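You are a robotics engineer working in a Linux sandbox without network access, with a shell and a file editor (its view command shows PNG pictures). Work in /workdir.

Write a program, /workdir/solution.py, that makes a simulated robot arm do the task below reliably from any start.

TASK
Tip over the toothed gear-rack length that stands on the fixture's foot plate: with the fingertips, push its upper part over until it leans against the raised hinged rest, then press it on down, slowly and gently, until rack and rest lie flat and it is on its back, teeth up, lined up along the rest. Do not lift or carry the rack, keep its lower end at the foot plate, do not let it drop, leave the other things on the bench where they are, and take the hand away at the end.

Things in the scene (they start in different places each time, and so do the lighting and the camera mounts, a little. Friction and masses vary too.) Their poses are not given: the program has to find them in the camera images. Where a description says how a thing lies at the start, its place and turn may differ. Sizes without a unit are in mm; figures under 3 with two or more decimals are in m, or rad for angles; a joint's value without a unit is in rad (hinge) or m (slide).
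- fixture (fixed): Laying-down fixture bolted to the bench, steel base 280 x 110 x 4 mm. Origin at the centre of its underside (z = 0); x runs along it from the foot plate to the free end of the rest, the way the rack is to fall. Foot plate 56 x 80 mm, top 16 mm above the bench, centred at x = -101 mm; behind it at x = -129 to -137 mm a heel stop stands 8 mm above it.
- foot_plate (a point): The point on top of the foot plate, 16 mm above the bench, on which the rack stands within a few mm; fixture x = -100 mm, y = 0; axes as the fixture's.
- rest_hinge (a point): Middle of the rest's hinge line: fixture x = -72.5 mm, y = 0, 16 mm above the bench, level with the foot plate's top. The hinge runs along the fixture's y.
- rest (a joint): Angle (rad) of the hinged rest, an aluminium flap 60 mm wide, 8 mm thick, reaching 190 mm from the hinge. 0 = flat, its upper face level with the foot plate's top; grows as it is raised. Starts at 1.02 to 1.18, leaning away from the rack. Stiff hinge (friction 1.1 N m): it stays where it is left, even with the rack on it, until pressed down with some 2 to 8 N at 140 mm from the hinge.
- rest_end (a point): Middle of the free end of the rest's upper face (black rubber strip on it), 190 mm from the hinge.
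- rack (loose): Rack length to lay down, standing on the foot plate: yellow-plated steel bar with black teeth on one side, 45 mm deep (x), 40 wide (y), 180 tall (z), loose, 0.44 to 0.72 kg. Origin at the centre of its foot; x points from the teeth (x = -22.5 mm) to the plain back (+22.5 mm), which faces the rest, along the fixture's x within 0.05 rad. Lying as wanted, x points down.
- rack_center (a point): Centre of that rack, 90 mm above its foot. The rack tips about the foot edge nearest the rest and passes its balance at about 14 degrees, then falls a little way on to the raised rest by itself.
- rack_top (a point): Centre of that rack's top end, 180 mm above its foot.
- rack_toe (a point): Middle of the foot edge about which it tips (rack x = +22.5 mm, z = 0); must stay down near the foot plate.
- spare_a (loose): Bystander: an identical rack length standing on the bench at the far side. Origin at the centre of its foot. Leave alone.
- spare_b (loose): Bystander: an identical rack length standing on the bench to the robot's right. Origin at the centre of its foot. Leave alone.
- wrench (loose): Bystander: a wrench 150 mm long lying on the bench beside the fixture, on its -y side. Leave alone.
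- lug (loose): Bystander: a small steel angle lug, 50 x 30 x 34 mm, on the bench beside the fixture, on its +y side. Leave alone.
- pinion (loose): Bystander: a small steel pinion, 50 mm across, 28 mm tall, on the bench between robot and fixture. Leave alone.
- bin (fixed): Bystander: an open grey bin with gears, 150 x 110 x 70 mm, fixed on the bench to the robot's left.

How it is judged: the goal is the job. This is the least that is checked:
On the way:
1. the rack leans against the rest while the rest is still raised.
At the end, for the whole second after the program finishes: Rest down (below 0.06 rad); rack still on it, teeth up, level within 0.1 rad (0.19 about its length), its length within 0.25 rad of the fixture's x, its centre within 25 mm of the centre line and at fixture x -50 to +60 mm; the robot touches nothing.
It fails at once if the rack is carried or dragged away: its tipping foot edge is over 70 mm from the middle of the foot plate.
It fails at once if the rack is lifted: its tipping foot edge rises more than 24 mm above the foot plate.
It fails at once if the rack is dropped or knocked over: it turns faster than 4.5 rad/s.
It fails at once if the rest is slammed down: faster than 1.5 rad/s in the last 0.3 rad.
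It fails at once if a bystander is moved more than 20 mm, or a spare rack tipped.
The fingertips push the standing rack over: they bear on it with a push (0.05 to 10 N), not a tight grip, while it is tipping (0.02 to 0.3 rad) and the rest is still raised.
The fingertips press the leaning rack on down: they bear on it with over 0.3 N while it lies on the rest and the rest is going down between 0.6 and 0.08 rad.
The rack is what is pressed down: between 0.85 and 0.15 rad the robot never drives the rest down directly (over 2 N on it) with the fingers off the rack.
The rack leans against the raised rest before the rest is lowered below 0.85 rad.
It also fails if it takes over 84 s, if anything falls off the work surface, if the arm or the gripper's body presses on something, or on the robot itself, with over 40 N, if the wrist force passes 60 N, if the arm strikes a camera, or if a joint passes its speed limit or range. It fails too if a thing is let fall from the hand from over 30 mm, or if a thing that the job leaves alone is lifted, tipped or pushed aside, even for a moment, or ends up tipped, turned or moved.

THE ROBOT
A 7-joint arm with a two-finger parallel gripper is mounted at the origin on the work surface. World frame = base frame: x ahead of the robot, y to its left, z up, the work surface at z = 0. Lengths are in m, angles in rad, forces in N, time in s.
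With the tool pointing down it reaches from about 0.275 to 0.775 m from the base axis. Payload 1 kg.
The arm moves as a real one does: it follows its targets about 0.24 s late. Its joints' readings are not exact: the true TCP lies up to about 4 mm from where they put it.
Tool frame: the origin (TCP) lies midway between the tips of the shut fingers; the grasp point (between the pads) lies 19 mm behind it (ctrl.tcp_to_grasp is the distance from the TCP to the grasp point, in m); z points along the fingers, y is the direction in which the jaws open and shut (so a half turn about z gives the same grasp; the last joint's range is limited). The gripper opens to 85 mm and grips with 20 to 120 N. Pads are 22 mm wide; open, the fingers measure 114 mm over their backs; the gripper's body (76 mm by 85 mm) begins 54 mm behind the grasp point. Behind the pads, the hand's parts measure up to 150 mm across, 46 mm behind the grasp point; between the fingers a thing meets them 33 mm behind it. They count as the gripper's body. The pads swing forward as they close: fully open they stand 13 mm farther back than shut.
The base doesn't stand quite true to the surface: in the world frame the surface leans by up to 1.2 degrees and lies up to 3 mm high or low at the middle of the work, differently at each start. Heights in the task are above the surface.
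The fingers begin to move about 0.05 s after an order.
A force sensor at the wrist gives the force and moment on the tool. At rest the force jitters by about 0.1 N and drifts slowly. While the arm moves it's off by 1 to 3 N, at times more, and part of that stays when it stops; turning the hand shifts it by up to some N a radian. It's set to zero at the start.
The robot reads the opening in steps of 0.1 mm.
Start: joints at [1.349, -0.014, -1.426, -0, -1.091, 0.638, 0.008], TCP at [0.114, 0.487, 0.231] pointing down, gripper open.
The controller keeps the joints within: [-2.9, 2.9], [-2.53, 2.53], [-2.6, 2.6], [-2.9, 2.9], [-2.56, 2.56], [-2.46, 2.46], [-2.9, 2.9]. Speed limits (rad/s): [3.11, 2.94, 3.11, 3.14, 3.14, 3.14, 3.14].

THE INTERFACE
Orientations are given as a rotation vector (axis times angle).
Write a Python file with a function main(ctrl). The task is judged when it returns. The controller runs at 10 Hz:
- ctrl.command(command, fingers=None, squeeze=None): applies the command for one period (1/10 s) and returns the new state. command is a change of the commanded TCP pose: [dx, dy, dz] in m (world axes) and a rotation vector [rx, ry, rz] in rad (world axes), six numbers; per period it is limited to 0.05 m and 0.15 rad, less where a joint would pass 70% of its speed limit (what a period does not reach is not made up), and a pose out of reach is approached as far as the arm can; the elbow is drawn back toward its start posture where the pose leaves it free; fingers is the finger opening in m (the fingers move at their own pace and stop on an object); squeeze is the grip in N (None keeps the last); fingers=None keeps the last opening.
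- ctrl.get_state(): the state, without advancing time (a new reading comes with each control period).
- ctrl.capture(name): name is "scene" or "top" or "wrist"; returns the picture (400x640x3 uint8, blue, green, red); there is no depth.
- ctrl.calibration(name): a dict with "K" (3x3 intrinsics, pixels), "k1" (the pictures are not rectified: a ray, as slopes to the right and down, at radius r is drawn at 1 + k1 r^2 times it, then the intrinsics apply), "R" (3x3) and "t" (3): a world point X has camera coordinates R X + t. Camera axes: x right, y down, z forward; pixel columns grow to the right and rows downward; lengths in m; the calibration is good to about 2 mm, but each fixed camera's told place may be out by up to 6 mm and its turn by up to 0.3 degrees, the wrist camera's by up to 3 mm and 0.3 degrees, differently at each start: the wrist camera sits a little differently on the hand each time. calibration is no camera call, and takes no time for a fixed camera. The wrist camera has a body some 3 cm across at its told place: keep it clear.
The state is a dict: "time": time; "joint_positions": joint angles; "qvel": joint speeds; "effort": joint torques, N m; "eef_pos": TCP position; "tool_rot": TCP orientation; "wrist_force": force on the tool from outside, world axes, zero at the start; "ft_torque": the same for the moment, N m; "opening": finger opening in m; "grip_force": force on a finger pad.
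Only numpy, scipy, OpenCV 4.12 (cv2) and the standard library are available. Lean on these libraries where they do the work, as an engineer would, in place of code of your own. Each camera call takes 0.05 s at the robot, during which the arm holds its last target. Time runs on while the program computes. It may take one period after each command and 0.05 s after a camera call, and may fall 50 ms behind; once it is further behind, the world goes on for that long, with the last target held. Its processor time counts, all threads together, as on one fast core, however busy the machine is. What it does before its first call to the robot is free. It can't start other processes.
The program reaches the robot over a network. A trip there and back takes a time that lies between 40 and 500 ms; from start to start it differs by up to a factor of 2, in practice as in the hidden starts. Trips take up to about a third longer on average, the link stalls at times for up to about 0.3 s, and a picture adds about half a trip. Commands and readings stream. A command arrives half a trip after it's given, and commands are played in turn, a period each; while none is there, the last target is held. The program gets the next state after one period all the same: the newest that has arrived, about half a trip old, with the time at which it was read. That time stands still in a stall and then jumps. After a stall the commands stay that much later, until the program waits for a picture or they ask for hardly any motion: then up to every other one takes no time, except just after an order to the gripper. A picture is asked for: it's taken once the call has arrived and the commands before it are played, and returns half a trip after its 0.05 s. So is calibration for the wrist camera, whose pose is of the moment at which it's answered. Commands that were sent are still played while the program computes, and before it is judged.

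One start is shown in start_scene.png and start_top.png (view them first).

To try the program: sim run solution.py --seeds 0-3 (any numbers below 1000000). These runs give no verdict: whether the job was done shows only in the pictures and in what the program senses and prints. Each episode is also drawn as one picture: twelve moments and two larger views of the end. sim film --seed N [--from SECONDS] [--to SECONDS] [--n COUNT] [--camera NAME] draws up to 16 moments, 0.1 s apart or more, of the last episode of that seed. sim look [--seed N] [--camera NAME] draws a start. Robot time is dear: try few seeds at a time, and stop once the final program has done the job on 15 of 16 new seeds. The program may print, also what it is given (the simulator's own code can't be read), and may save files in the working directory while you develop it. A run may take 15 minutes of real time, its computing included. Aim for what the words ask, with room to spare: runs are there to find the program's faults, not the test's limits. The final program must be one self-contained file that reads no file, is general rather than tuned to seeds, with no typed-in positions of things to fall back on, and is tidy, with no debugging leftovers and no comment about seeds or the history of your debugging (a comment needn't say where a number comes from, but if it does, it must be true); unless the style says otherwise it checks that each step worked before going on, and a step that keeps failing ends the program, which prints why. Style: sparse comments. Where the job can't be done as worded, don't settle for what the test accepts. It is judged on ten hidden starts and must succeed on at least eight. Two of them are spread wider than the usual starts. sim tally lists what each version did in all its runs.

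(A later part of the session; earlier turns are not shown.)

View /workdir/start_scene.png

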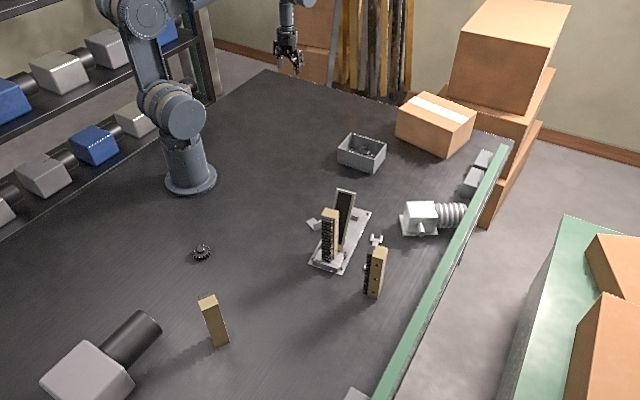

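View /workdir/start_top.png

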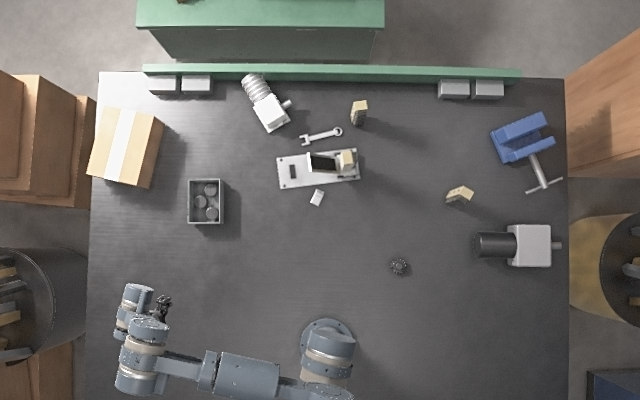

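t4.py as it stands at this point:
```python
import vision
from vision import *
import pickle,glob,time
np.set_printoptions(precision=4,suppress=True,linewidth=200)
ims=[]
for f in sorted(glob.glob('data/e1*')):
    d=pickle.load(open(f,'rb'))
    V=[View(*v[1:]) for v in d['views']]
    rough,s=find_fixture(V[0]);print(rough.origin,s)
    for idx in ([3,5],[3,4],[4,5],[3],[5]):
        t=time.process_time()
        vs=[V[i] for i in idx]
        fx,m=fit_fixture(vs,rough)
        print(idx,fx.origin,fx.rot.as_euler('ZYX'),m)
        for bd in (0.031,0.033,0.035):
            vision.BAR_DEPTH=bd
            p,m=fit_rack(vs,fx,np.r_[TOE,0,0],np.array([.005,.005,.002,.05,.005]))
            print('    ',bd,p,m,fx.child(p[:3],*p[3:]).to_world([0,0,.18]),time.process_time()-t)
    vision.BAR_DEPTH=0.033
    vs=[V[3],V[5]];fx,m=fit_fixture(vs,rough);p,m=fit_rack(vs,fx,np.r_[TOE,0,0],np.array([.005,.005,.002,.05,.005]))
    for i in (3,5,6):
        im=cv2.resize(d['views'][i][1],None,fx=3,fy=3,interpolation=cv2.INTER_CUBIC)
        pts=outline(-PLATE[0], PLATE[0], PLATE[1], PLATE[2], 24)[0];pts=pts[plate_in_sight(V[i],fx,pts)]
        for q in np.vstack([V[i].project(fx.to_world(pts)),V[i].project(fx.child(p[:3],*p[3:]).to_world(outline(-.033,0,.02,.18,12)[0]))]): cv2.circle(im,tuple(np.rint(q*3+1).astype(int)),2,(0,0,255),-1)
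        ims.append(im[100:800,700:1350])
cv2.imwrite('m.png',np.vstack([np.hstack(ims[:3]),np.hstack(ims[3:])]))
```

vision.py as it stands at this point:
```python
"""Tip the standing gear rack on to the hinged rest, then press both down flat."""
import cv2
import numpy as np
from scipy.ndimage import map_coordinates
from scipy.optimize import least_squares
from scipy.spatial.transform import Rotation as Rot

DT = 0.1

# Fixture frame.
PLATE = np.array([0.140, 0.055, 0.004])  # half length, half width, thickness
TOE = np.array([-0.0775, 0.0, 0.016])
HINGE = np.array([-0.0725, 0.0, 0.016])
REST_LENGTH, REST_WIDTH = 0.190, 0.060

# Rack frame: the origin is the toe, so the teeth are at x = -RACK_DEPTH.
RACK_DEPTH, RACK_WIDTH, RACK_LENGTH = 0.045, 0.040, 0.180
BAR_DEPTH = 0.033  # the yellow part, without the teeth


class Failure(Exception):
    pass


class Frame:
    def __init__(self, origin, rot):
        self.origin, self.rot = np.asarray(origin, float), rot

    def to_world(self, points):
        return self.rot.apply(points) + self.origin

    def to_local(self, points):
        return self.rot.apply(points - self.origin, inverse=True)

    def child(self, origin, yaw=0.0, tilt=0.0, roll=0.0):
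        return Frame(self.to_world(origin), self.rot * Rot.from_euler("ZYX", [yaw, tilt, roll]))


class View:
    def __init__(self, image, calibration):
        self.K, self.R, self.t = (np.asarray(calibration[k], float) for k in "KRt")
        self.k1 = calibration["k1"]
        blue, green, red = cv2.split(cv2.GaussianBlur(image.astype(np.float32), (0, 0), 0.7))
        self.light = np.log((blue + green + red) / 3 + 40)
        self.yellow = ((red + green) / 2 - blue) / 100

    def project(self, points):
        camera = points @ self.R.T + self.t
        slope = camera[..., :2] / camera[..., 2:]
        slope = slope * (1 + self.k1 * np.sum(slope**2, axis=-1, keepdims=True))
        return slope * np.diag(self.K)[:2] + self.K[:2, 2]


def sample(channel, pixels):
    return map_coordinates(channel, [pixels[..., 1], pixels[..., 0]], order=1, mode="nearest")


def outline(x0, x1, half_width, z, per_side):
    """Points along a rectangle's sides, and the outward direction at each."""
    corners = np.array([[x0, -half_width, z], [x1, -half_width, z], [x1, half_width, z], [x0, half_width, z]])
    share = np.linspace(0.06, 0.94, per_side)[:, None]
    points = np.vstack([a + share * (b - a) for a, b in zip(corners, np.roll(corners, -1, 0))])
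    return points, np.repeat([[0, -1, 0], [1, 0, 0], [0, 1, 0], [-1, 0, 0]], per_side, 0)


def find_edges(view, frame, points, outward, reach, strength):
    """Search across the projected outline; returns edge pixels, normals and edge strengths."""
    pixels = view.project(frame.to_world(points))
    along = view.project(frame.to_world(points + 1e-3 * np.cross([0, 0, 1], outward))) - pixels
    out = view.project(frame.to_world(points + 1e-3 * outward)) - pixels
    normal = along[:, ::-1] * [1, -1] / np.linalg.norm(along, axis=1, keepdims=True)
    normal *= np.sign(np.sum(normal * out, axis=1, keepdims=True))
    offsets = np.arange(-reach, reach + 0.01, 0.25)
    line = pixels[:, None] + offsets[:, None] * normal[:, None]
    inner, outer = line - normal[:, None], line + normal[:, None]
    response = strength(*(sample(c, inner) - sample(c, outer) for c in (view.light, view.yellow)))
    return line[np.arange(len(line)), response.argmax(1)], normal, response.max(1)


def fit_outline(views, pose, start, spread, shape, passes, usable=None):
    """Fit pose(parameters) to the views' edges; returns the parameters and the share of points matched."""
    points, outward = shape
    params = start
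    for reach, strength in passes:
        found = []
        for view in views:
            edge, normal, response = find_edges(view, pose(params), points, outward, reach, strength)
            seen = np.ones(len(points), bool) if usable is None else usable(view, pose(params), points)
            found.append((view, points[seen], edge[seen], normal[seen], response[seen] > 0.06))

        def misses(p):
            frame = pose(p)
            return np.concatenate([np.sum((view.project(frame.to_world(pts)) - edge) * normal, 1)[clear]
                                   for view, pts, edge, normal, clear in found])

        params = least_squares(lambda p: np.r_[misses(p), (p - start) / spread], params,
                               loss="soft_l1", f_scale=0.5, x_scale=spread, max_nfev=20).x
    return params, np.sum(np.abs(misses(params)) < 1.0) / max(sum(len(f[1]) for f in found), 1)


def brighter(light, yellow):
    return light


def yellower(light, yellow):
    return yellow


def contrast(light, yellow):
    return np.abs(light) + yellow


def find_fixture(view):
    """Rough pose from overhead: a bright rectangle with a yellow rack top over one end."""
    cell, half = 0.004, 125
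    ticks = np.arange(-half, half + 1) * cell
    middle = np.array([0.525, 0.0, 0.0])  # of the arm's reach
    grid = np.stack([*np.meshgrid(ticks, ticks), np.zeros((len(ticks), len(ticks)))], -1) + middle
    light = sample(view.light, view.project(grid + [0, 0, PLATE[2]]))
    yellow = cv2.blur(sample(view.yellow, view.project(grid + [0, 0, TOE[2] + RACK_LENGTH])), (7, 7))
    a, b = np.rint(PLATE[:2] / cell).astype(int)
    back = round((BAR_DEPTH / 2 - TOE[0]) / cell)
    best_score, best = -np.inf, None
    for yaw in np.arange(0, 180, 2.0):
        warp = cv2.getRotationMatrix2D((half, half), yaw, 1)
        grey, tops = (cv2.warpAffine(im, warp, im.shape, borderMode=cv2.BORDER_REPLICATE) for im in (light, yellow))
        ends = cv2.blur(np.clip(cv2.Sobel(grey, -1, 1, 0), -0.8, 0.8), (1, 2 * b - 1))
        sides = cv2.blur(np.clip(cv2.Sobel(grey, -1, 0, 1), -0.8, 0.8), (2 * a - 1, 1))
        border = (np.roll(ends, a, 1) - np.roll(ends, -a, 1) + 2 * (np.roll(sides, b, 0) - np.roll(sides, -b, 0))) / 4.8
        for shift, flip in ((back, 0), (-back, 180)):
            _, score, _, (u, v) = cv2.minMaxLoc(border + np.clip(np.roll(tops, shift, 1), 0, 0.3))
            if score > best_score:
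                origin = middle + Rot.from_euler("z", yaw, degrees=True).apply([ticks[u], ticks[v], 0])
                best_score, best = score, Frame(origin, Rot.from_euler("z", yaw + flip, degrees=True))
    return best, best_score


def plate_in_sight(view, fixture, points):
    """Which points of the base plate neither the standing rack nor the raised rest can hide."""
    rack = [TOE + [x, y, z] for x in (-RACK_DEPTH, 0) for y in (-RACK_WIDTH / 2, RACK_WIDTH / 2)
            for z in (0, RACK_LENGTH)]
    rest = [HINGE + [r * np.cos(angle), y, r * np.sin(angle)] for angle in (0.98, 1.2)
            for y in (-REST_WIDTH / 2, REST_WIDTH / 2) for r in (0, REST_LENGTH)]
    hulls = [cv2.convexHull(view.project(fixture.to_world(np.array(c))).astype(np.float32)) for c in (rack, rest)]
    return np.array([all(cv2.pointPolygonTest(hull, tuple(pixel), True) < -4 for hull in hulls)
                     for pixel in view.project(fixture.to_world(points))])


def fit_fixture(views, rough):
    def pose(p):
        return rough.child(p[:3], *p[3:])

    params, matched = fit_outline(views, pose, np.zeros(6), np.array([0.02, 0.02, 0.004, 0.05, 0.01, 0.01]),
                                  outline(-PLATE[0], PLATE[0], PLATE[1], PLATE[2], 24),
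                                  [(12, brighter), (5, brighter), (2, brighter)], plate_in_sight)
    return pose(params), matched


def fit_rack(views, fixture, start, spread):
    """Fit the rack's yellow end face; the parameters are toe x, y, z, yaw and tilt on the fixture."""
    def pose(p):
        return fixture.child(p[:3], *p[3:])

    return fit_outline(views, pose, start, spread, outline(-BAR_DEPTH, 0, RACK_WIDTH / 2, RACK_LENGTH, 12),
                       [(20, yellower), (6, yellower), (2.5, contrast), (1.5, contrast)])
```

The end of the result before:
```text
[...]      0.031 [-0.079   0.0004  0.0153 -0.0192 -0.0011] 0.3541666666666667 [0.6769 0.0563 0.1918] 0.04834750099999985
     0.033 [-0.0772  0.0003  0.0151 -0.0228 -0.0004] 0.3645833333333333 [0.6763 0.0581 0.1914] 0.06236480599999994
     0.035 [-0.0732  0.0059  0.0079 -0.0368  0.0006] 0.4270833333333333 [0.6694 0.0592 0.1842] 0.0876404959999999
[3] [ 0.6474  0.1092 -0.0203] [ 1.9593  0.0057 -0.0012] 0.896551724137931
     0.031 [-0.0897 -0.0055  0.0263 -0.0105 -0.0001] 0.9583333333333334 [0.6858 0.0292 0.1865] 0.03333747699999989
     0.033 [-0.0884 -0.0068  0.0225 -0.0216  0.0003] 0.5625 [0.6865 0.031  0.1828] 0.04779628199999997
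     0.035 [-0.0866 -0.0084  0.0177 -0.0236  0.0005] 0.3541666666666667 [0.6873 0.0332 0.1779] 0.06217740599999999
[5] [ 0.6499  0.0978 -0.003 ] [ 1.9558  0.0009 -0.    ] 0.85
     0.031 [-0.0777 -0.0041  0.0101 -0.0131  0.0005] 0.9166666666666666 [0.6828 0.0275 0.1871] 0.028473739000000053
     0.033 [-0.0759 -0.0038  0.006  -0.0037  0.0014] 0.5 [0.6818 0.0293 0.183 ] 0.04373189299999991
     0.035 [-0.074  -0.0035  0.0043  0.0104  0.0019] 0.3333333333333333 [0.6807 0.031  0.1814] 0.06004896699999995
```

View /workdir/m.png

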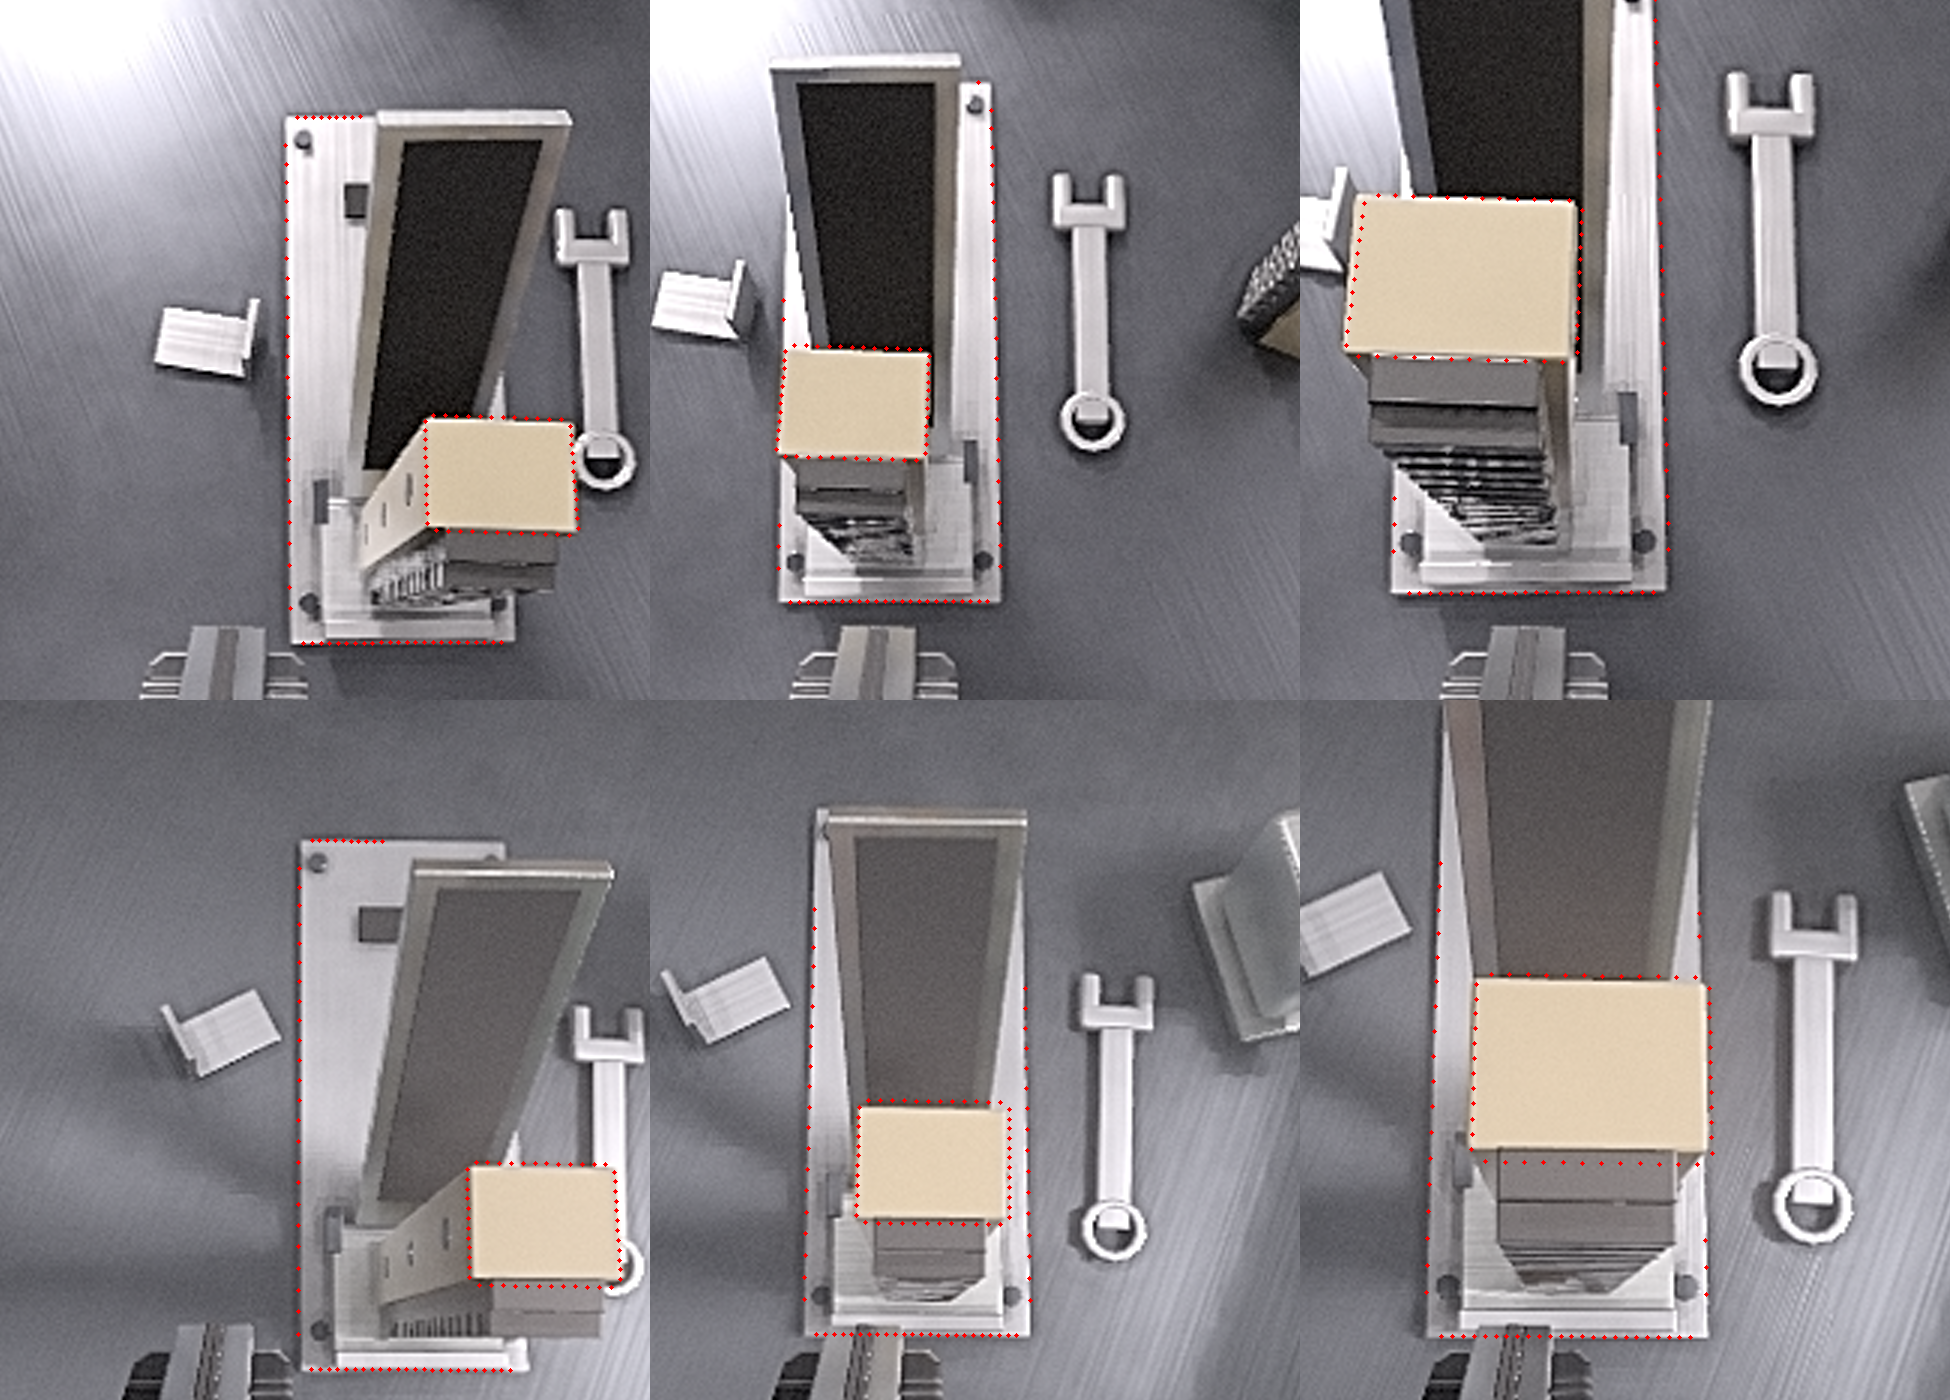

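```bash
cd /workdir; python3 - <<'E'
s=open('vision.py').read()
s=s.replace("BAR_DEPTH = 0.033  # the yellow part, without the teeth\n","""BAR_DEPTH = 0.031  # the yellow part, without the teeth
FLAT = np.pi / 2  # the rack's tilt is counted from upright

FINGERTIP = np.array([0.011, 0.007, 0.0])  # half size of the shut fingertips
HAND_PITCH = 0.3  # the fingers point a little ahead, so that only their tips touch
HAND_LENGTH, WRIST_REACH = 0.31, 0.72
PUSH_AT = 0.152  # along the rack
TIPPED = 0.32  # safely past the balance, short of the rest
""")
s=s.replace("self.light = np.log((blue + green + red) / 3 + 40)","self.light = (blue + green + red) / 450")
s=s.replace("light = sample(view.light, view.project(grid + [0, 0, PLATE[2]]))","light = np.log(sample(view.light, view.project(grid + [0, 0, PLATE[2]])) + 0.25)")
s=s.replace('''        params = least_squares(lambda p: np.r_[misses(p), (p - start) / spread], params,
                               loss="soft_l1", f_scale=0.5, x_scale=spread, max_nfev=20).x
''','''        def residuals(p):
            miss = misses(p)
            return np.r_[miss / (1 + (miss / 0.5) ** 2) ** 0.25, (p - start) / spread]

        params = least_squares(residuals, params, x_scale=spread, max_nfev=20).x
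''')
s=s.replace('''def plate_in_sight(''','''def shift_to_rack(view, fixture):
    """Slide a rough fixture pose so that the rack's top falls on the yellow patch near it."""
    ticks = np.arange(-30, 31) * 0.002
    shifts = np.stack([*np.meshgrid(ticks, ticks), np.zeros((len(ticks), len(ticks)))], -1)
    grid = fixture.to_world((shifts + TOE + [-BAR_DEPTH / 2, 0, RACK_LENGTH]).reshape(-1, 3))
    yellow = sample(view.yellow, view.project(grid)).reshape(shifts.shape[:2])
    u, v = cv2.minMaxLoc(cv2.blur(yellow, (15, 19)))[3]
    return fixture.child(shifts[v, u])


def plate_in_sight(''')
open('vision.py','w').write(s)
E
cat > t4.py <<'E'
import vision
from vision import *
import pickle,glob,time
np.set_printoptions(precision=4,suppress=True,linewidth=200)
for f in sorted(glob.glob('data/e1*')):
    d=pickle.load(open(f,'rb'))
    V=[View(*v[1:]) for v in d['views']]
    rough,s=find_fixture(V[0]);print(rough.origin,s)
    rough=shift_to_rack(V[3],rough);print(rough.origin)
    for idx in ([3,5],[3,4],[4,5],[3],[4],[5],[6]):
        vs=[V[i] for i in idx]
        fx,m=fit_fixture(vs,rough)
        print(idx,fx.origin,fx.rot.as_euler('ZYX'),round(m,2),end='')
        p,m=fit_rack(vs,fx,np.r_[TOE,0,0],np.array([.005,.005,.002,.05,.005]))
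        print('    ',p,round(m,2),fx.child(p[:3],*p[3:]).to_world([0,0,.18]))
E
python3 t4.py
```

```text
[ 0.6027 -0.0745  0.    ] 1.2263720035552979
[ 0.5908 -0.0827  0.    ]
[3, 5] [ 0.5952 -0.0808 -0.0031] [ 1.183  -0.0013  0.0004] 0.89     [-0.079   0.0018  0.0156 -0.0338  0.0008] 0.89 [ 0.5636 -0.1533  0.1924]
[3, 4] [ 0.5954 -0.0802 -0.0037] [1.1854 0.0001 0.0013] 0.91     [-0.0799  0.0021  0.0156 -0.0345  0.0003] 0.85 [ 0.5637 -0.1535  0.1919]
[4, 5] [ 0.5951 -0.081  -0.0029] [ 1.1865 -0.0024  0.0013] 0.95     [-0.0787  0.0024  0.0146 -0.0391  0.0006] 0.95 [ 0.5635 -0.1535  0.1915]
[3] [ 0.5954 -0.0799 -0.0036] [ 1.1828  0.0033 -0.0008] 0.88     [-0.0802  0.0013  0.0151 -0.0293 -0.0001] 0.88 [ 0.564  -0.153   0.1917]
[4] [ 0.5953 -0.0805 -0.0033] [1.1905 0.001  0.0008] 0.92     [-0.0798  0.0028  0.0143 -0.041  -0.0002] 0.98 [ 0.5633 -0.1535  0.1911]
[5] [ 0.595  -0.0811 -0.0027] [1.1845 0.     0.0002] 1.0     [-0.079   0.0019  0.0153 -0.0364  0.0004] 0.92 [ 0.5635 -0.1536  0.1926]
[6] [ 0.5933 -0.0807 -0.0027] [ 1.1877 -0.0024 -0.0005] 1.0     [-0.0785  0.0012  0.0157 -0.0296  0.0014] 0.73 [ 0.5627 -0.1533  0.1928]
[0.6457 0.1178 0.    ] 1.1000869274139404
[0.6539 0.0974 0.    ]
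[3, 5] [ 0.6504  0.0981 -0.0035] [1.9535 0.0018 0.0028] 0.85     [-0.0789 -0.0034  0.0172  0.0074  0.0008] 0.52 [0.6834 0.0269 0.1938]
[3, 4] [ 0.6513  0.0985 -0.0036] [ 1.9583  0.0014 -0.    ] 0.88     [-0.079  -0.0037  0.0186 -0.0268  0.0006] 0.53 [0.6844 0.0271 0.1952]
[4, 5] [ 0.6505  0.098  -0.0036] [ 1.9515 -0.0014  0.003 ] 0.77     [-0.0782 -0.0029  0.0153 -0.0106  0.0007] 0.71 [0.6828 0.0265 0.1916]
[3] [ 0.6511  0.0985 -0.0032] [ 1.9601  0.0024 -0.0007] 0.95     [-0.0785 -0.0043  0.0165 -0.0187  0.0002] 0.6 [0.6845 0.0279 0.1934]
[4] [ 0.6515  0.0986 -0.0034] [1.959  0.0024 0.0003] 0.81     [-0.0787 -0.0001  0.0124 -0.0032 -0.0002] 0.9 [0.6814 0.0262 0.1892]
[5] [ 0.65    0.0975 -0.0035] [ 1.9564  0.0001 -0.    ] 0.85     [-0.0778 -0.0041  0.0135 -0.0148  0.0003] 0.81 [0.683  0.027  0.1899]
[6] [ 0.6504  0.0984 -0.0008] [ 1.956  -0.0009  0.    ] 0.77     [-0.0775 -0.0036  0.0124 -0.0099  0.0013] 0.69 [0.6828 0.028  0.1916]
```

```bash
cd /workdir; sed -i 's/np.array(\[0.02, 0.02, 0.004, 0.05, 0.01, 0.01\])/np.array([0.02, 0.02, 0.008, 0.05, 0.01, 0.01])/; s/np.abs(misses(params)) < 1.0/np.abs(misses(params)) < 1.5/' vision.py
cat > control.py <<'E'


class Arm:
    def __init__(self, ctrl):
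        self.ctrl = ctrl
        self.state = ctrl.get_state()
        self.pos, self.rot = self.measured()
        self.bias = np.zeros(3)
        self.forces = []

    def measured(self):
        return np.array(self.state["eef_pos"]), Rot.from_rotvec(self.state["tool_rot"])

    def force(self, readings=2):
        return np.mean(self.forces[-readings:], 0) - self.bias

    def tare(self):
        self.wait(0.5)
        self.bias = np.mean(self.forces[-5:], 0)

    def step(self, pos, rot, **grip):
        self.state = self.ctrl.command(np.r_[pos - self.pos, (rot * self.rot.inv()).as_rotvec()], **grip)
        self.pos, self.rot = pos, rot
        self.forces.append(self.state["wrist_force"])

    def wait(self, seconds, **grip):
        for _ in range(round(seconds / DT)):
            self.step(self.pos, self.rot, **grip)

    def glide(self, pos, rot, speed=0.2):
        start, start_rot = self.pos, self.rot
        turn = (rot * start_rot.inv()).as_rotvec()
        steps = int(np.ceil(1.5 * max(np.linalg.norm(pos - start) / speed, np.linalg.norm(turn) / 0.6, 0.3) / DT))
        for u in np.arange(1, steps + 1) / steps:
            share = u * u * (3 - 2 * u)
            self.step(start + share * (pos - start), Rot.from_rotvec(share * turn) * start_rot)
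            if np.linalg.norm(self.force()) > 25:
                raise Failure("the hand ran into something")

    def settle(self):
        """Wait until fresh readings show the arm at rest."""
        self.wait(0.7)
        still = 0
        for _ in range(30):
            before = self.state
            self.wait(DT)
            if self.state["time"] > before["time"]:
                speed = np.linalg.norm(np.subtract(self.state["eef_pos"], before["eef_pos"]))
                still = still + 1 if speed < 0.0004 else 0
            if still == 2:
                return

    def move(self, pos, rot, speed=0.2):
        for _ in range(3):
            self.glide(pos, rot, speed)
            self.settle()
            at, at_rot = self.measured()
            if np.linalg.norm(at - pos) < 0.004 and (at_rot * rot.inv()).magnitude() < 0.03:
                return
            self.pos, self.rot = at, at_rot
        raise Failure("the arm cannot reach its pose")

    def look(self, camera):
        return View(self.ctrl.capture(camera), self.ctrl.calibration(camera))


def hand_rotation(fixture):
    """Camera ahead, jaws across the fixture; leaning towards the base where the reach is short."""
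    for lean in np.arange(0, 0.4, 0.02):
        side = np.sign(fixture.to_local(np.zeros(3))[1])
        rot = fixture.rot * Rot.from_euler("XYX", [-side * lean, -HAND_PITCH, np.pi])
        wrist = fixture.to_world([-0.15, 0, 0]) - rot.apply([0, 0, HAND_LENGTH])
        if np.linalg.norm(wrist[:2]) < WRIST_REACH:
            break
    return rot


def touch_point(rack, hand, gap=0.0):
    """TCP position with the fingertips `gap` off the teeth, their front edge at PUSH_AT."""
    corners = FINGERTIP * [[1, 1, 0], [1, -1, 0], [-1, 1, 0], [-1, -1, 0]]
    corners = (rack.rot.inv() * hand).apply(corners)
    return rack.to_world([-RACK_DEPTH - gap - corners[:, 0].max(), 0, PUSH_AT - corners[:2, 2].mean()])


def locate(arm):
    for _ in range(3):
        rough, score = find_fixture(arm.look("top"))
        if score > 0.7:
            break
    else:
        raise Failure("the fixture is not to be seen from above")
    arm.wait(DT, fingers=0.0, squeeze=20)
    arm.glide(np.r_[arm.pos[:2], 0.29], arm.rot)
    hand = hand_rotation(rough)
    for aside in (0.07, 0.05, 0.09):
        arm.move(rough.to_world([-0.15, aside, 0.26]), hand)
        side_view = arm.look("wrist")
        guess = shift_to_rack(side_view, rough)
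        guess, _ = fit_fixture([side_view], guess)
        arm.move(guess.to_world([-0.155, 0, 0.23]), hand)
        views = [side_view, arm.look("wrist")]
        fixture, plate_match = fit_fixture(views, shift_to_rack(side_view, rough))
        rack, rack_match = fit_rack(views[1:], fixture, np.r_[TOE, 0, 0], np.array([0.005, 0.005, 0.003, 0.05, 0.003]))
        print(f"fixture at {fixture.origin.round(4)}, edges matched {plate_match:.2f}; rack {rack.round(4)} {rack_match:.2f}")
        if min(plate_match, rack_match) > 0.6 and np.abs(rack[:3] - TOE).max() < 0.012:
            return fixture, rack, hand
    raise Failure("the wrist camera cannot make out the rack on the fixture")


def main(ctrl):
    arm = Arm(ctrl)
    fixture, rack, hand = locate(arm)
    toe, yaw = rack[:3], rack[3]
    ctrl.note('fx',(fixture.origin,fixture.rot.as_rotvec(),rack))
    arm.move(touch_point(fixture.child(toe, yaw), hand, 0.015), hand, 0.08)
    arm.tare()
    ctrl.note('phase','tip')
    for gap in np.arange(0.014, 0, -0.001):
        arm.step(touch_point(fixture.child(toe, yaw), hand, gap), hand)
    for tilt in np.arange(0, TIPPED, 0.008):
        arm.step(touch_point(fixture.child(toe, yaw, tilt), hand), hand)
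        if np.linalg.norm(arm.force()) > 8:
            raise Failure("blocked")
    arm.settle()
    p, m = fit_rack([arm.look('wrist')], fixture, np.r_[toe, yaw, 0.5], np.array([0.004, 0.005, 0.002, 0.05, 0.1]))
    print('lean', p.round(4), m)
    arm.look('scene')
    arm.tare()
    ctrl.note('phase','press')
    tilt = TIPPED
    while tilt < FLAT + 0.08:
        tilt += 0.008 if tilt < FLAT - 0.08 else 0.0013
        arm.step(touch_point(fixture.child(toe, yaw * max(0, 1 - tilt / FLAT), tilt), hand), hand)
        ctrl.note('tilt',tilt)
        if np.linalg.norm(arm.force()) > (20 if tilt < FLAT - 0.08 else 11):
            break
    print('stop', tilt - FLAT, arm.force())
    arm.wait(1.0)
    ctrl.note('phase','up')
    arm.glide(arm.pos + [0, 0, 0.04], hand, 0.05)
    arm.move(fixture.to_world([-0.08, 0.0, 0.15]), hand)
    arm.look('wrist')
    arm.move(fixture.to_world([-0.08, 0.08, 0.15]), hand)
    arm.look('wrist')
    arm.look('scene')
E
cat > rec.py <<'E'

import pickle as _pk, traceback as _tb
_main = main
class _Rec:
    def __init__(s, c): s.c=c; s.log=[]; s.views=[]; s.notes=[]; s.cmd=np.array(c.get_state()['eef_pos'])
    def get_state(s): return s.c.get_state()
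    def command(s, cmd, **k):
        st=s.c.command(cmd, **k); s.cmd=s.cmd+cmd[:3]; s.log.append((s.cmd,st)); return st
    def capture(s,n): s.im=s.c.capture(n); return s.im
    def calibration(s,n):
        c=s.c.calibration(n); s.views.append((n,s.im,c,len(s.log))); return c
    def note(s,k,v): s.notes.append((len(s.log),k,v))
def main(ctrl):
    r=_Rec(ctrl)
    try: _main(r)
    except Exception: print(_tb.format_exc())
    import zlib
    name='/workdir/data/r_%s_%08x.pkl'%(TAG,zlib.crc32(r.views[0][2]['t'].tobytes()))
    _pk.dump(dict(log=r.log,views=r.views,notes=r.notes),open(name,'wb')); print(name)
E
(cat vision.py control.py rec.py; echo "TAG='a'") > dev.py; sim run dev.py --seeds 2
```

```text
seed 2: ran (49.55 s, 0.17 s of it while the program computed)
  peaks (forces smoothed over 0.04 s; joint_speed as a share of its limit): {'wrist_N': 16.08, 'joint_speed': 0.25}
  printed:
    fixture at [ 0.5953 -0.0808 -0.0027], edges matched 0.96; rack [-0.0778  0.0031  0.0141 -0.0177  0.0001] 0.96
    lean [-0.079   0.0011  0.016  -0.0218  0.5522] 1.0
    stop 0.00190367320510898 [-3.30593554 -2.94213757 10.72048491]
    /workdir/data/r_a_13fdba45.pkl
seed 2 drawn, picture: /workdir/pics/film_5_2.png
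1 run
```

View /workdir/pics/film_5_2.png

```bash
cd /workdir; cat > show.py <<'E'
import sys,pickle,cv2,numpy as np
from scipy.spatial.transform import Rotation as Rot
np.set_printoptions(precision=2,suppress=True,linewidth=200)
d=pickle.load(open(sys.argv[1],'rb'))
o,r,rack=[v for i,k,v in d['notes'] if k=='fx'][0];R=Rot.from_rotvec(r)
i0=[i for i,k,v in d['notes'] if v is not None and k=='phase'][0]
tl={i-1:v for i,k,v in d['notes'] if k=='tilt'}
b=np.mean([s['wrist_force'] for _,s in d['log'][i0-5:i0]],0)
for i in range(i0,len(d['log'])-50):
    c,s=d['log'][i]
    if i%3==0 or tl.get(i,0)>1.54 or i>max(tl) and i<max(tl)+15: print(round(s['time'],2),round(tl.get(i,0),3),R.inv().apply(c-o)*1e3,R.inv().apply(s['eef_pos']-c)*1e3,R.inv().apply(s['wrist_force']-b))
im=[v[1] for v in d['views'][1:]]
if len(im)%2: im.append(im[0]*0)
cv2.imwrite('m.png',np.vstack([np.hstack(im[i:i+2]) for i in range(0,len(im),2)]))
E
python3 show.py data/r_a_13fdba45.pkl
```

View /workdir/m.png

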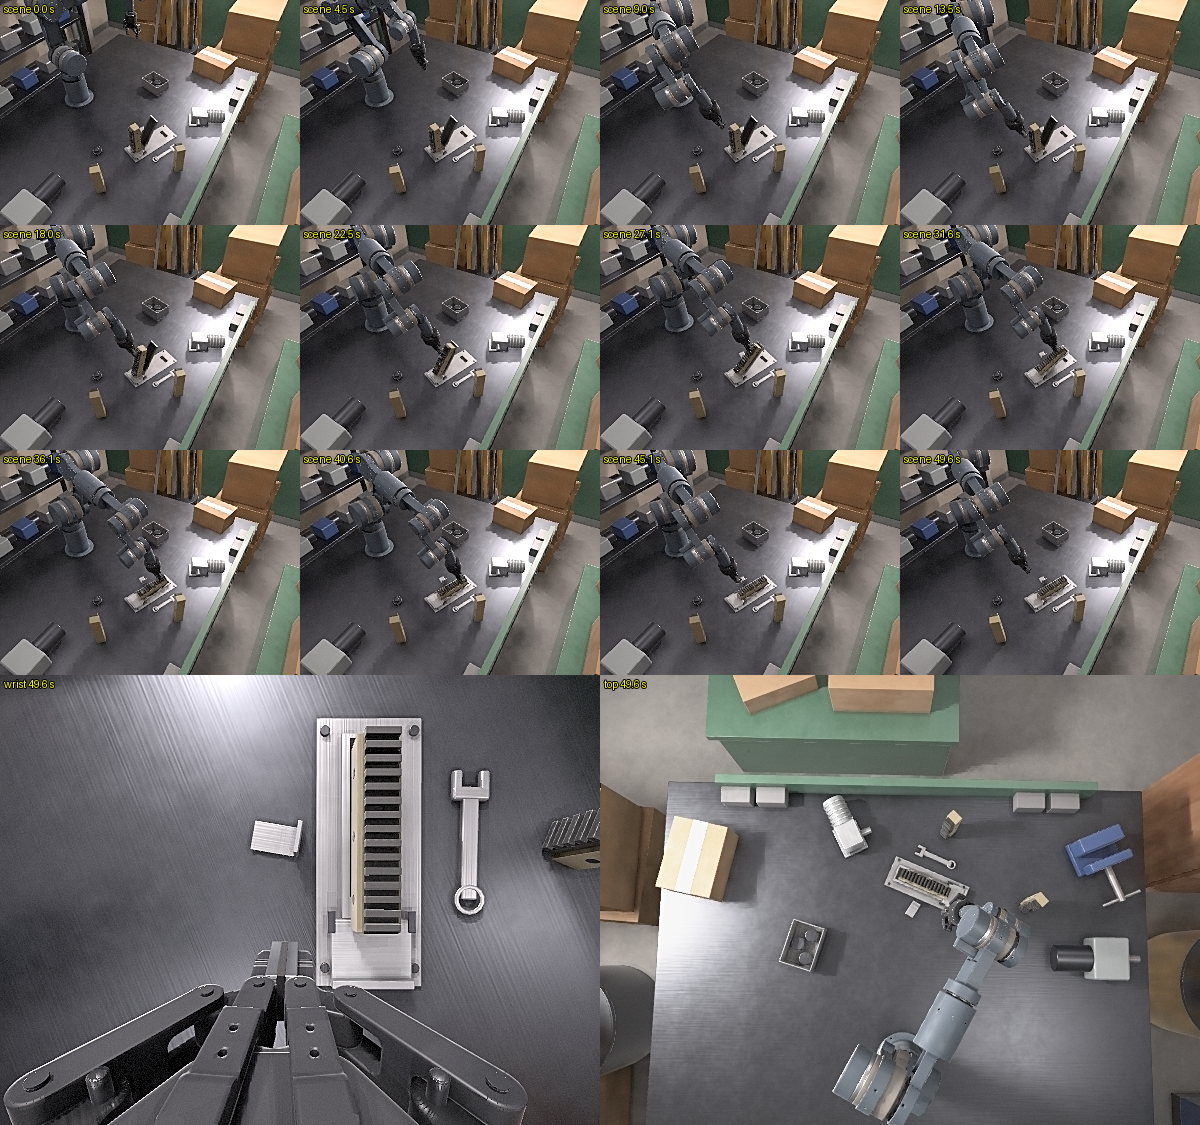

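```text
13.07 0 [-145.46    4.3   162.95] [-2.76 -0.36  0.54] [-0.04 -0.   -0.11]
13.37 0 [-142.46    4.25  162.95] [-3.65 -0.24  0.44] [-0.04  0.33  0.03]
13.67 0 [-139.46    4.2   162.95] [-3.71  0.38 -0.67] [0.01 0.03 0.06]
13.97 0 [-136.46    4.14  162.95] [-3.82  0.58 -1.4 ] [0.08 0.27 0.22]
14.26 0 [-133.46    4.09  162.95] [-4.07  0.24  0.12] [0.09 0.19 0.04]
14.57 0 [-129.8     4.03  163.99] [-4.76  0.24 -0.6 ] [0.19 0.31 0.02]
14.87 0 [-126.12    3.96  164.94] [-4.92  0.19 -0.73] [-0.04  0.12 -0.11]
15.17 0 [-122.41    3.9   165.8 ] [-4.68  0.1  -0.55] [-0.59  0.74 -0.29]
15.47 0 [-118.69    3.83  166.57] [-4.57  0.07 -0.38] [-0.72  0.22  0.45]
15.77 0 [-114.94    3.76  167.26] [-4.56  0.06 -0.24] [-0.22  0.31  0.71]
16.07 0 [-111.19    3.7   167.85] [-4.57  0.06 -0.11] [-0.51  0.21  0.9 ]
16.37 0 [-107.42    3.63  168.35] [-4.58  0.1  -0.04] [-0.7  -0.12  0.9 ]
16.67 0 [-103.63    3.56  168.77] [-4.59  0.13  0.04] [-0.43  0.06 -0.04]
16.97 0 [-99.84   3.5  169.09] [-4.6   0.17  0.15] [-0.54 -0.29  0.2 ]
17.27 0 [-96.04   3.43 169.32] [-5.54  0.24  0.19] [-0.31  0.02 -0.06]
17.57 0 [-92.24   3.36 169.46] [-5.83  0.36  0.28] [-0.07 -0.    0.  ]
17.87 0 [-88.43   3.3  169.5 ] [-5.65  0.48  0.46] [0.19 0.17 0.12]
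18.16 0 [-84.63   3.23 169.46] [-5.83  0.64  0.56] [ 0.08 -0.18  0.14]
18.47 0 [-84.63   3.23 169.46] [-2.    0.62  0.55] [0.24 0.42 0.66]
18.77 0 [-84.63   3.23 169.46] [0.28 0.15 0.65] [ 0.04 -0.01  0.03]
18.97 0 [-84.63   3.23 169.46] [0.38 0.06 0.65] [ 0.29  0.3  -0.02]
20.07 0 [-84.63   3.23 169.46] [0.45 0.02 0.66] [ 0.16  0.14 -0.1 ]
20.38 0 [-84.63   3.23 169.46] [0.45 0.02 0.66] [-0.12  0.59 -0.01]
20.68 0.344 [-79.54   3.13 169.25] [-4.55  0.13  0.87] [ 0.16  0.3  -0.09]
20.98 0.368 [-75.74   3.08 168.99] [-4.65  0.21  0.71] [0.12 0.17 0.12]
21.28 0.392 [-71.95   3.03 168.64] [-4.64  0.07  1.15] [ 0.14  0.62 -0.1 ]
21.57 0.416 [-68.17   2.98 168.2 ] [-4.8   0.12  1.09] [-0.33  0.57 -0.2 ]
21.88 0.44 [-64.4    2.94 167.67] [-4.74  0.14  1.08] [-0.68 -0.11  0.46]
22.18 0.464 [-60.64   2.89 167.05] [-4.78  0.04  1.59] [0.12 0.53 0.29]
22.48 0.488 [-56.9    2.85 166.34] [-4.81  0.04  1.72] [-0.25  0.14 -0.29]
22.78 0.512 [-53.18   2.81 165.54] [-4.52  0.    2.01] [-0.44  0.79  0.43]
23.08 0.536 [-49.48   2.78 164.65] [-4.54 -0.04  2.29] [ 0.08  0.32 -0.17]
23.38 0.56 [-45.8    2.74 163.67] [-4.54 -0.1   2.64] [0.26 0.37 0.12]
23.68 0.584 [-42.14   2.71 162.61] [-4.54 -0.17  3.06] [0.1  0.15 0.25]
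23.98 0.608 [-38.51   2.68 161.45] [-5.   -0.8   3.71] [-6.15 -0.15 -0.01]
24.24 0.632 [-34.91   2.66 160.21] [-5.41 -0.79  4.03] [-5.07 -0.13  2.32]
24.58 0.656 [-31.35   2.63 158.89] [-4.83 -0.71  3.95] [-4.4  -0.14  5.51]
24.87 0.68 [-27.81   2.61 157.47] [-4.8  -0.68  4.11] [-3.64  0.3   7.09]
25.18 0.704 [-24.31   2.59 155.98] [-4.52 -0.68  4.24] [-2.58  0.18  7.27]
25.48 0.728 [-20.85   2.57 154.4 ] [-4.42 -0.69  4.44] [-2.72  0.93  8.01]
25.78 0.752 [-17.42   2.55 152.73] [-4.31 -0.7   4.63] [-1.71  0.52  8.48]
26.08 0.776 [-14.04   2.54 150.99] [-4.08 -0.71  4.81] [-2.17  0.46  8.49]
26.38 0.8 [-10.7    2.53 149.16] [-3.89 -0.72  4.95] [-1.81  0.69  8.2 ]
26.68 0.824 [ -7.4    2.52 147.26] [-3.81 -0.73  5.16] [-1.24  0.46  8.56]
26.98 0.848 [ -4.15   2.51 145.28] [-3.56 -0.74  5.24] [-0.71  0.95  8.48]
27.28 0.872 [ -0.95   2.5  143.21] [-3.47 -0.75  5.36] [-0.75  0.46  7.3 ]
27.57 0.896 [  2.2    2.5  141.08] [-3.51 -0.73  5.41] [-0.86  0.2   8.04]
27.88 0.92 [  5.3    2.5  138.87] [-3.34 -0.72  5.41] [-0.71  0.55  7.87]
28.18 0.944 [  8.34   2.5  136.58] [-3.27 -0.7   5.47] [-0.94  0.37  7.02]
28.48 0.968 [ 11.33   2.5  134.22] [-3.23 -0.66  5.46] [-0.03  0.23  7.07]
28.78 0.992 [ 14.26   2.51 131.79] [-3.15 -0.65  5.53] [-0.09 -0.07  6.99]
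29.08 1.016 [ 17.13   2.52 129.29] [-3.11 -0.6   5.52] [-0.86 -0.12  6.21]
29.38 1.04 [ 19.94   2.52 126.73] [-3.04 -0.59  5.59] [-0.71  0.17  5.92]
29.68 1.064 [ 22.69   2.54 124.09] [-2.97 -0.58  5.65] [-0.35  0.45  5.75]
29.98 1.088 [ 25.38   2.55 121.39] [-2.9  -0.58  5.71] [-0.62  0.02  5.53]
30.28 1.112 [ 27.99   2.56 118.63] [-2.73 -0.56  5.75] [-0.25  0.06  5.38]
30.58 1.136 [ 30.55   2.58 115.81] [-2.59 -0.57  5.84] [-0.06 -0.38  5.22]
30.88 1.16 [ 33.03   2.6  112.92] [-2.44 -0.58  5.93] [-0.05 -0.27  4.99]
31.18 1.184 [ 35.44   2.62 109.98] [-2.3  -0.59  6.02] [-0.35  0.04  4.96]
31.48 1.208 [ 37.78   2.64 106.98] [-2.16 -0.61  6.11] [ 0.33 -0.07  4.75]
31.78 1.232 [ 40.05   2.66 103.92] [-2.02 -0.61  6.17] [0.44 0.03 5.32]
32.08 1.256 [ 42.25   2.68 100.81] [-1.96 -0.62  6.23] [ 0.65 -0.01  4.7 ]
32.38 1.28 [44.34  2.71 97.74] [-2.12 -0.37  5.66] [1.15 0.05 5.15]
32.68 1.304 [46.25  2.74 95.03] [-2.16 -0.19  4.77] [ 0.81 -0.2   5.48]
32.98 1.328 [48.1   2.76 92.29] [-2.16 -0.21  4.76] [1.25 0.26 5.31]
33.28 1.352 [49.9   2.79 89.51] [-2.11 -0.22  4.7 ] [ 1.18 -0.14  4.95]
33.58 1.376 [51.64  2.82 86.68] [-2.05 -0.21  4.67] [ 0.84 -0.34  4.88]
33.88 1.4 [53.33  2.86 83.82] [-2.04 -0.18  4.65] [ 0.33 -0.56  4.7 ]
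34.18 1.424 [54.96  2.89 80.91] [-2.03 -0.14  4.65] [ 0.37 -1.12  4.33]
34.47 1.448 [56.54  2.92 77.97] [-2.1  -0.11  4.83] [-0.02 -1.77  3.91]
34.78 1.472 [58.05  2.96 74.99] [-1.99 -0.06  4.68] [-1.49 -1.81  3.54]
35.08 1.496 [59.51  2.99 71.97] [-1.93  0.05  4.69] [-2.02 -1.41  2.96]
35.38 1.5 [59.74  3.   71.48] [-0.62  0.28  2.16] [-2.38 -1.2   3.1 ]
35.68 1.504 [59.97  3.   70.99] [-0.12  0.34  1.27] [-2.29 -0.69  2.96]
35.98 1.508 [60.2   3.01 70.49] [-0.08  0.29  1.24] [-2.57  0.09  2.38]
36.28 1.512 [60.42  3.02 69.99] [-0.06  0.24  1.23] [-2.45  0.73  2.34]
36.58 1.516 [60.65  3.02 69.5 ] [0.22 0.13 1.36] [-2.57  0.81  2.68]
36.88 1.519 [60.87  3.03 69.  ] [0.19 0.11 1.35] [-2.5   0.82  2.73]
37.18 1.523 [61.09  3.03 68.5 ] [0.16 0.09 1.35] [-2.47  0.57  2.73]
37.48 1.527 [61.31  3.04 68.  ] [0.14 0.08 1.36] [-2.34  1.03  2.83]
37.59 1.531 [61.53  3.05 67.5 ] [-0.01  0.07  1.66] [-2.44  0.98  2.89]
38.08 1.535 [61.74  3.05 67.  ] [0.09 0.06 1.37] [-2.53  1.13  3.03]
38.38 1.539 [61.96  3.06 66.49] [0.08 0.05 1.33] [-2.37  1.3   3.11]
38.48 1.54 [62.03  3.06 66.32] [0.08 0.03 1.34] [-2.16  1.24  2.57]
38.58 1.542 [62.1   3.06 66.16] [0.08 0.03 1.34] [-2.35  1.2   3.16]
38.68 1.543 [62.17  3.06 65.99] [0.07 0.03 1.34] [-2.31  1.46  2.8 ]
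38.78 1.544 [62.24  3.07 65.82] [0.06 0.03 1.34] [-2.21  1.14  2.93]
38.88 1.545 [62.31  3.07 65.65] [0.05 0.02 1.33] [-2.2   1.48  3.04]
38.98 1.547 [62.38  3.07 65.48] [0.04 0.02 1.33] [-2.26  1.22  2.94]
39.08 1.548 [62.45  3.07 65.32] [0.03 0.02 1.34] [-2.36  1.41  2.88]
39.18 1.549 [62.52  3.07 65.15] [0.03 0.02 1.33] [-1.86  1.42  2.98]
39.28 1.551 [62.59  3.08 64.98] [0.02 0.02 1.33] [-2.3   1.42  2.63]
39.38 1.552 [62.66  3.08 64.81] [0.01 0.01 1.33] [-2.35  1.15  3.01]
39.48 1.553 [62.73  3.08 64.64] [-0.    0.01  1.34] [-2.53  1.44  2.95]
39.58 1.555 [62.8   3.08 64.47] [-0.    0.02  1.32] [-2.51  1.22  2.83]
39.67 1.556 [62.87  3.08 64.3 ] [-0.01  0.01  1.34] [-2.34  1.12  2.63]
39.78 1.557 [62.94  3.09 64.13] [-0.02  0.01  1.32] [-2.37  1.12  2.75]
39.88 1.558 [63.01  3.09 63.96] [-0.02  0.01  1.32] [-2.09  1.17  2.63]
39.98 1.56 [63.08  3.09 63.79] [-0.03  0.01  1.32] [-2.4   1.02  2.63]
40.08 1.561 [63.15  3.09 63.62] [-0.04  0.01  1.31] [-2.42  1.53  2.75]
40.17 1.562 [63.21  3.09 63.46] [-0.05  0.01  1.33] [-2.57  1.18  2.8 ]
40.27 1.564 [63.28  3.1  63.29] [-0.05 -0.05  1.42] [-2.77  1.63  4.2 ]
40.38 1.565 [63.35  3.1  63.12] [-0.06 -0.1   1.55] [-2.44  1.42  5.36]
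40.48 1.566 [63.42  3.1  62.95] [-0.06 -0.16  1.67] [-3.3   2.05  6.58]
40.58 1.568 [63.48  3.1  62.78] [-0.08 -0.21  1.8 ] [-3.63  1.8   7.23]
40.68 1.569 [63.55  3.11 62.61] [-0.09 -0.26  1.94] [-3.39  1.99  8.3 ]
40.78 1.57 [63.62  3.11 62.44] [-0.11 -0.32  2.07] [-3.45  1.95  9.29]
40.88 1.571 [63.69  3.11 62.27] [-0.12 -0.37  2.21] [-3.82  2.35 10.12]
40.98 1.573 [63.75  3.11 62.1 ] [-0.13 -0.43  2.35] [-3.91  2.5  11.21]
41.08 0 [63.75  3.11 62.1 ] [-0.07 -0.48  2.31] [-4.18  2.55 12.02]
41.18 0 [63.75  3.11 62.1 ] [-0.02 -0.54  2.28] [-4.37  2.96 13.  ]
41.28 0 [63.75  3.11 62.1 ] [ 0.03 -0.59  2.25] [-4.64  2.85 14.12]
41.38 0 [63.75  3.11 62.1 ] [ 0.06 -0.63  2.24] [-4.55  3.15 14.61]
41.48 0 [63.75  3.11 62.1 ] [ 0.08 -0.65  2.23] [-4.76  2.93 14.67]
41.58 0 [63.75  3.11 62.1 ] [ 0.08 -0.65  2.23] [-4.72  3.09 14.69]
41.68 0 [63.75  3.11 62.1 ] [ 0.08 -0.65  2.22] [-4.55  3.27 15.09]
41.78 0 [63.75  3.11 62.1 ] [ 0.08 -0.66  2.23] [-4.86  3.24 14.81]
41.88 0 [63.75  3.11 62.1 ] [ 0.08 -0.65  2.22] [-5.26  3.19 14.62]
41.98 0 [63.75  3.11 62.1 ] [ 0.08 -0.65  2.22] [-4.89  3.46 14.77]
```

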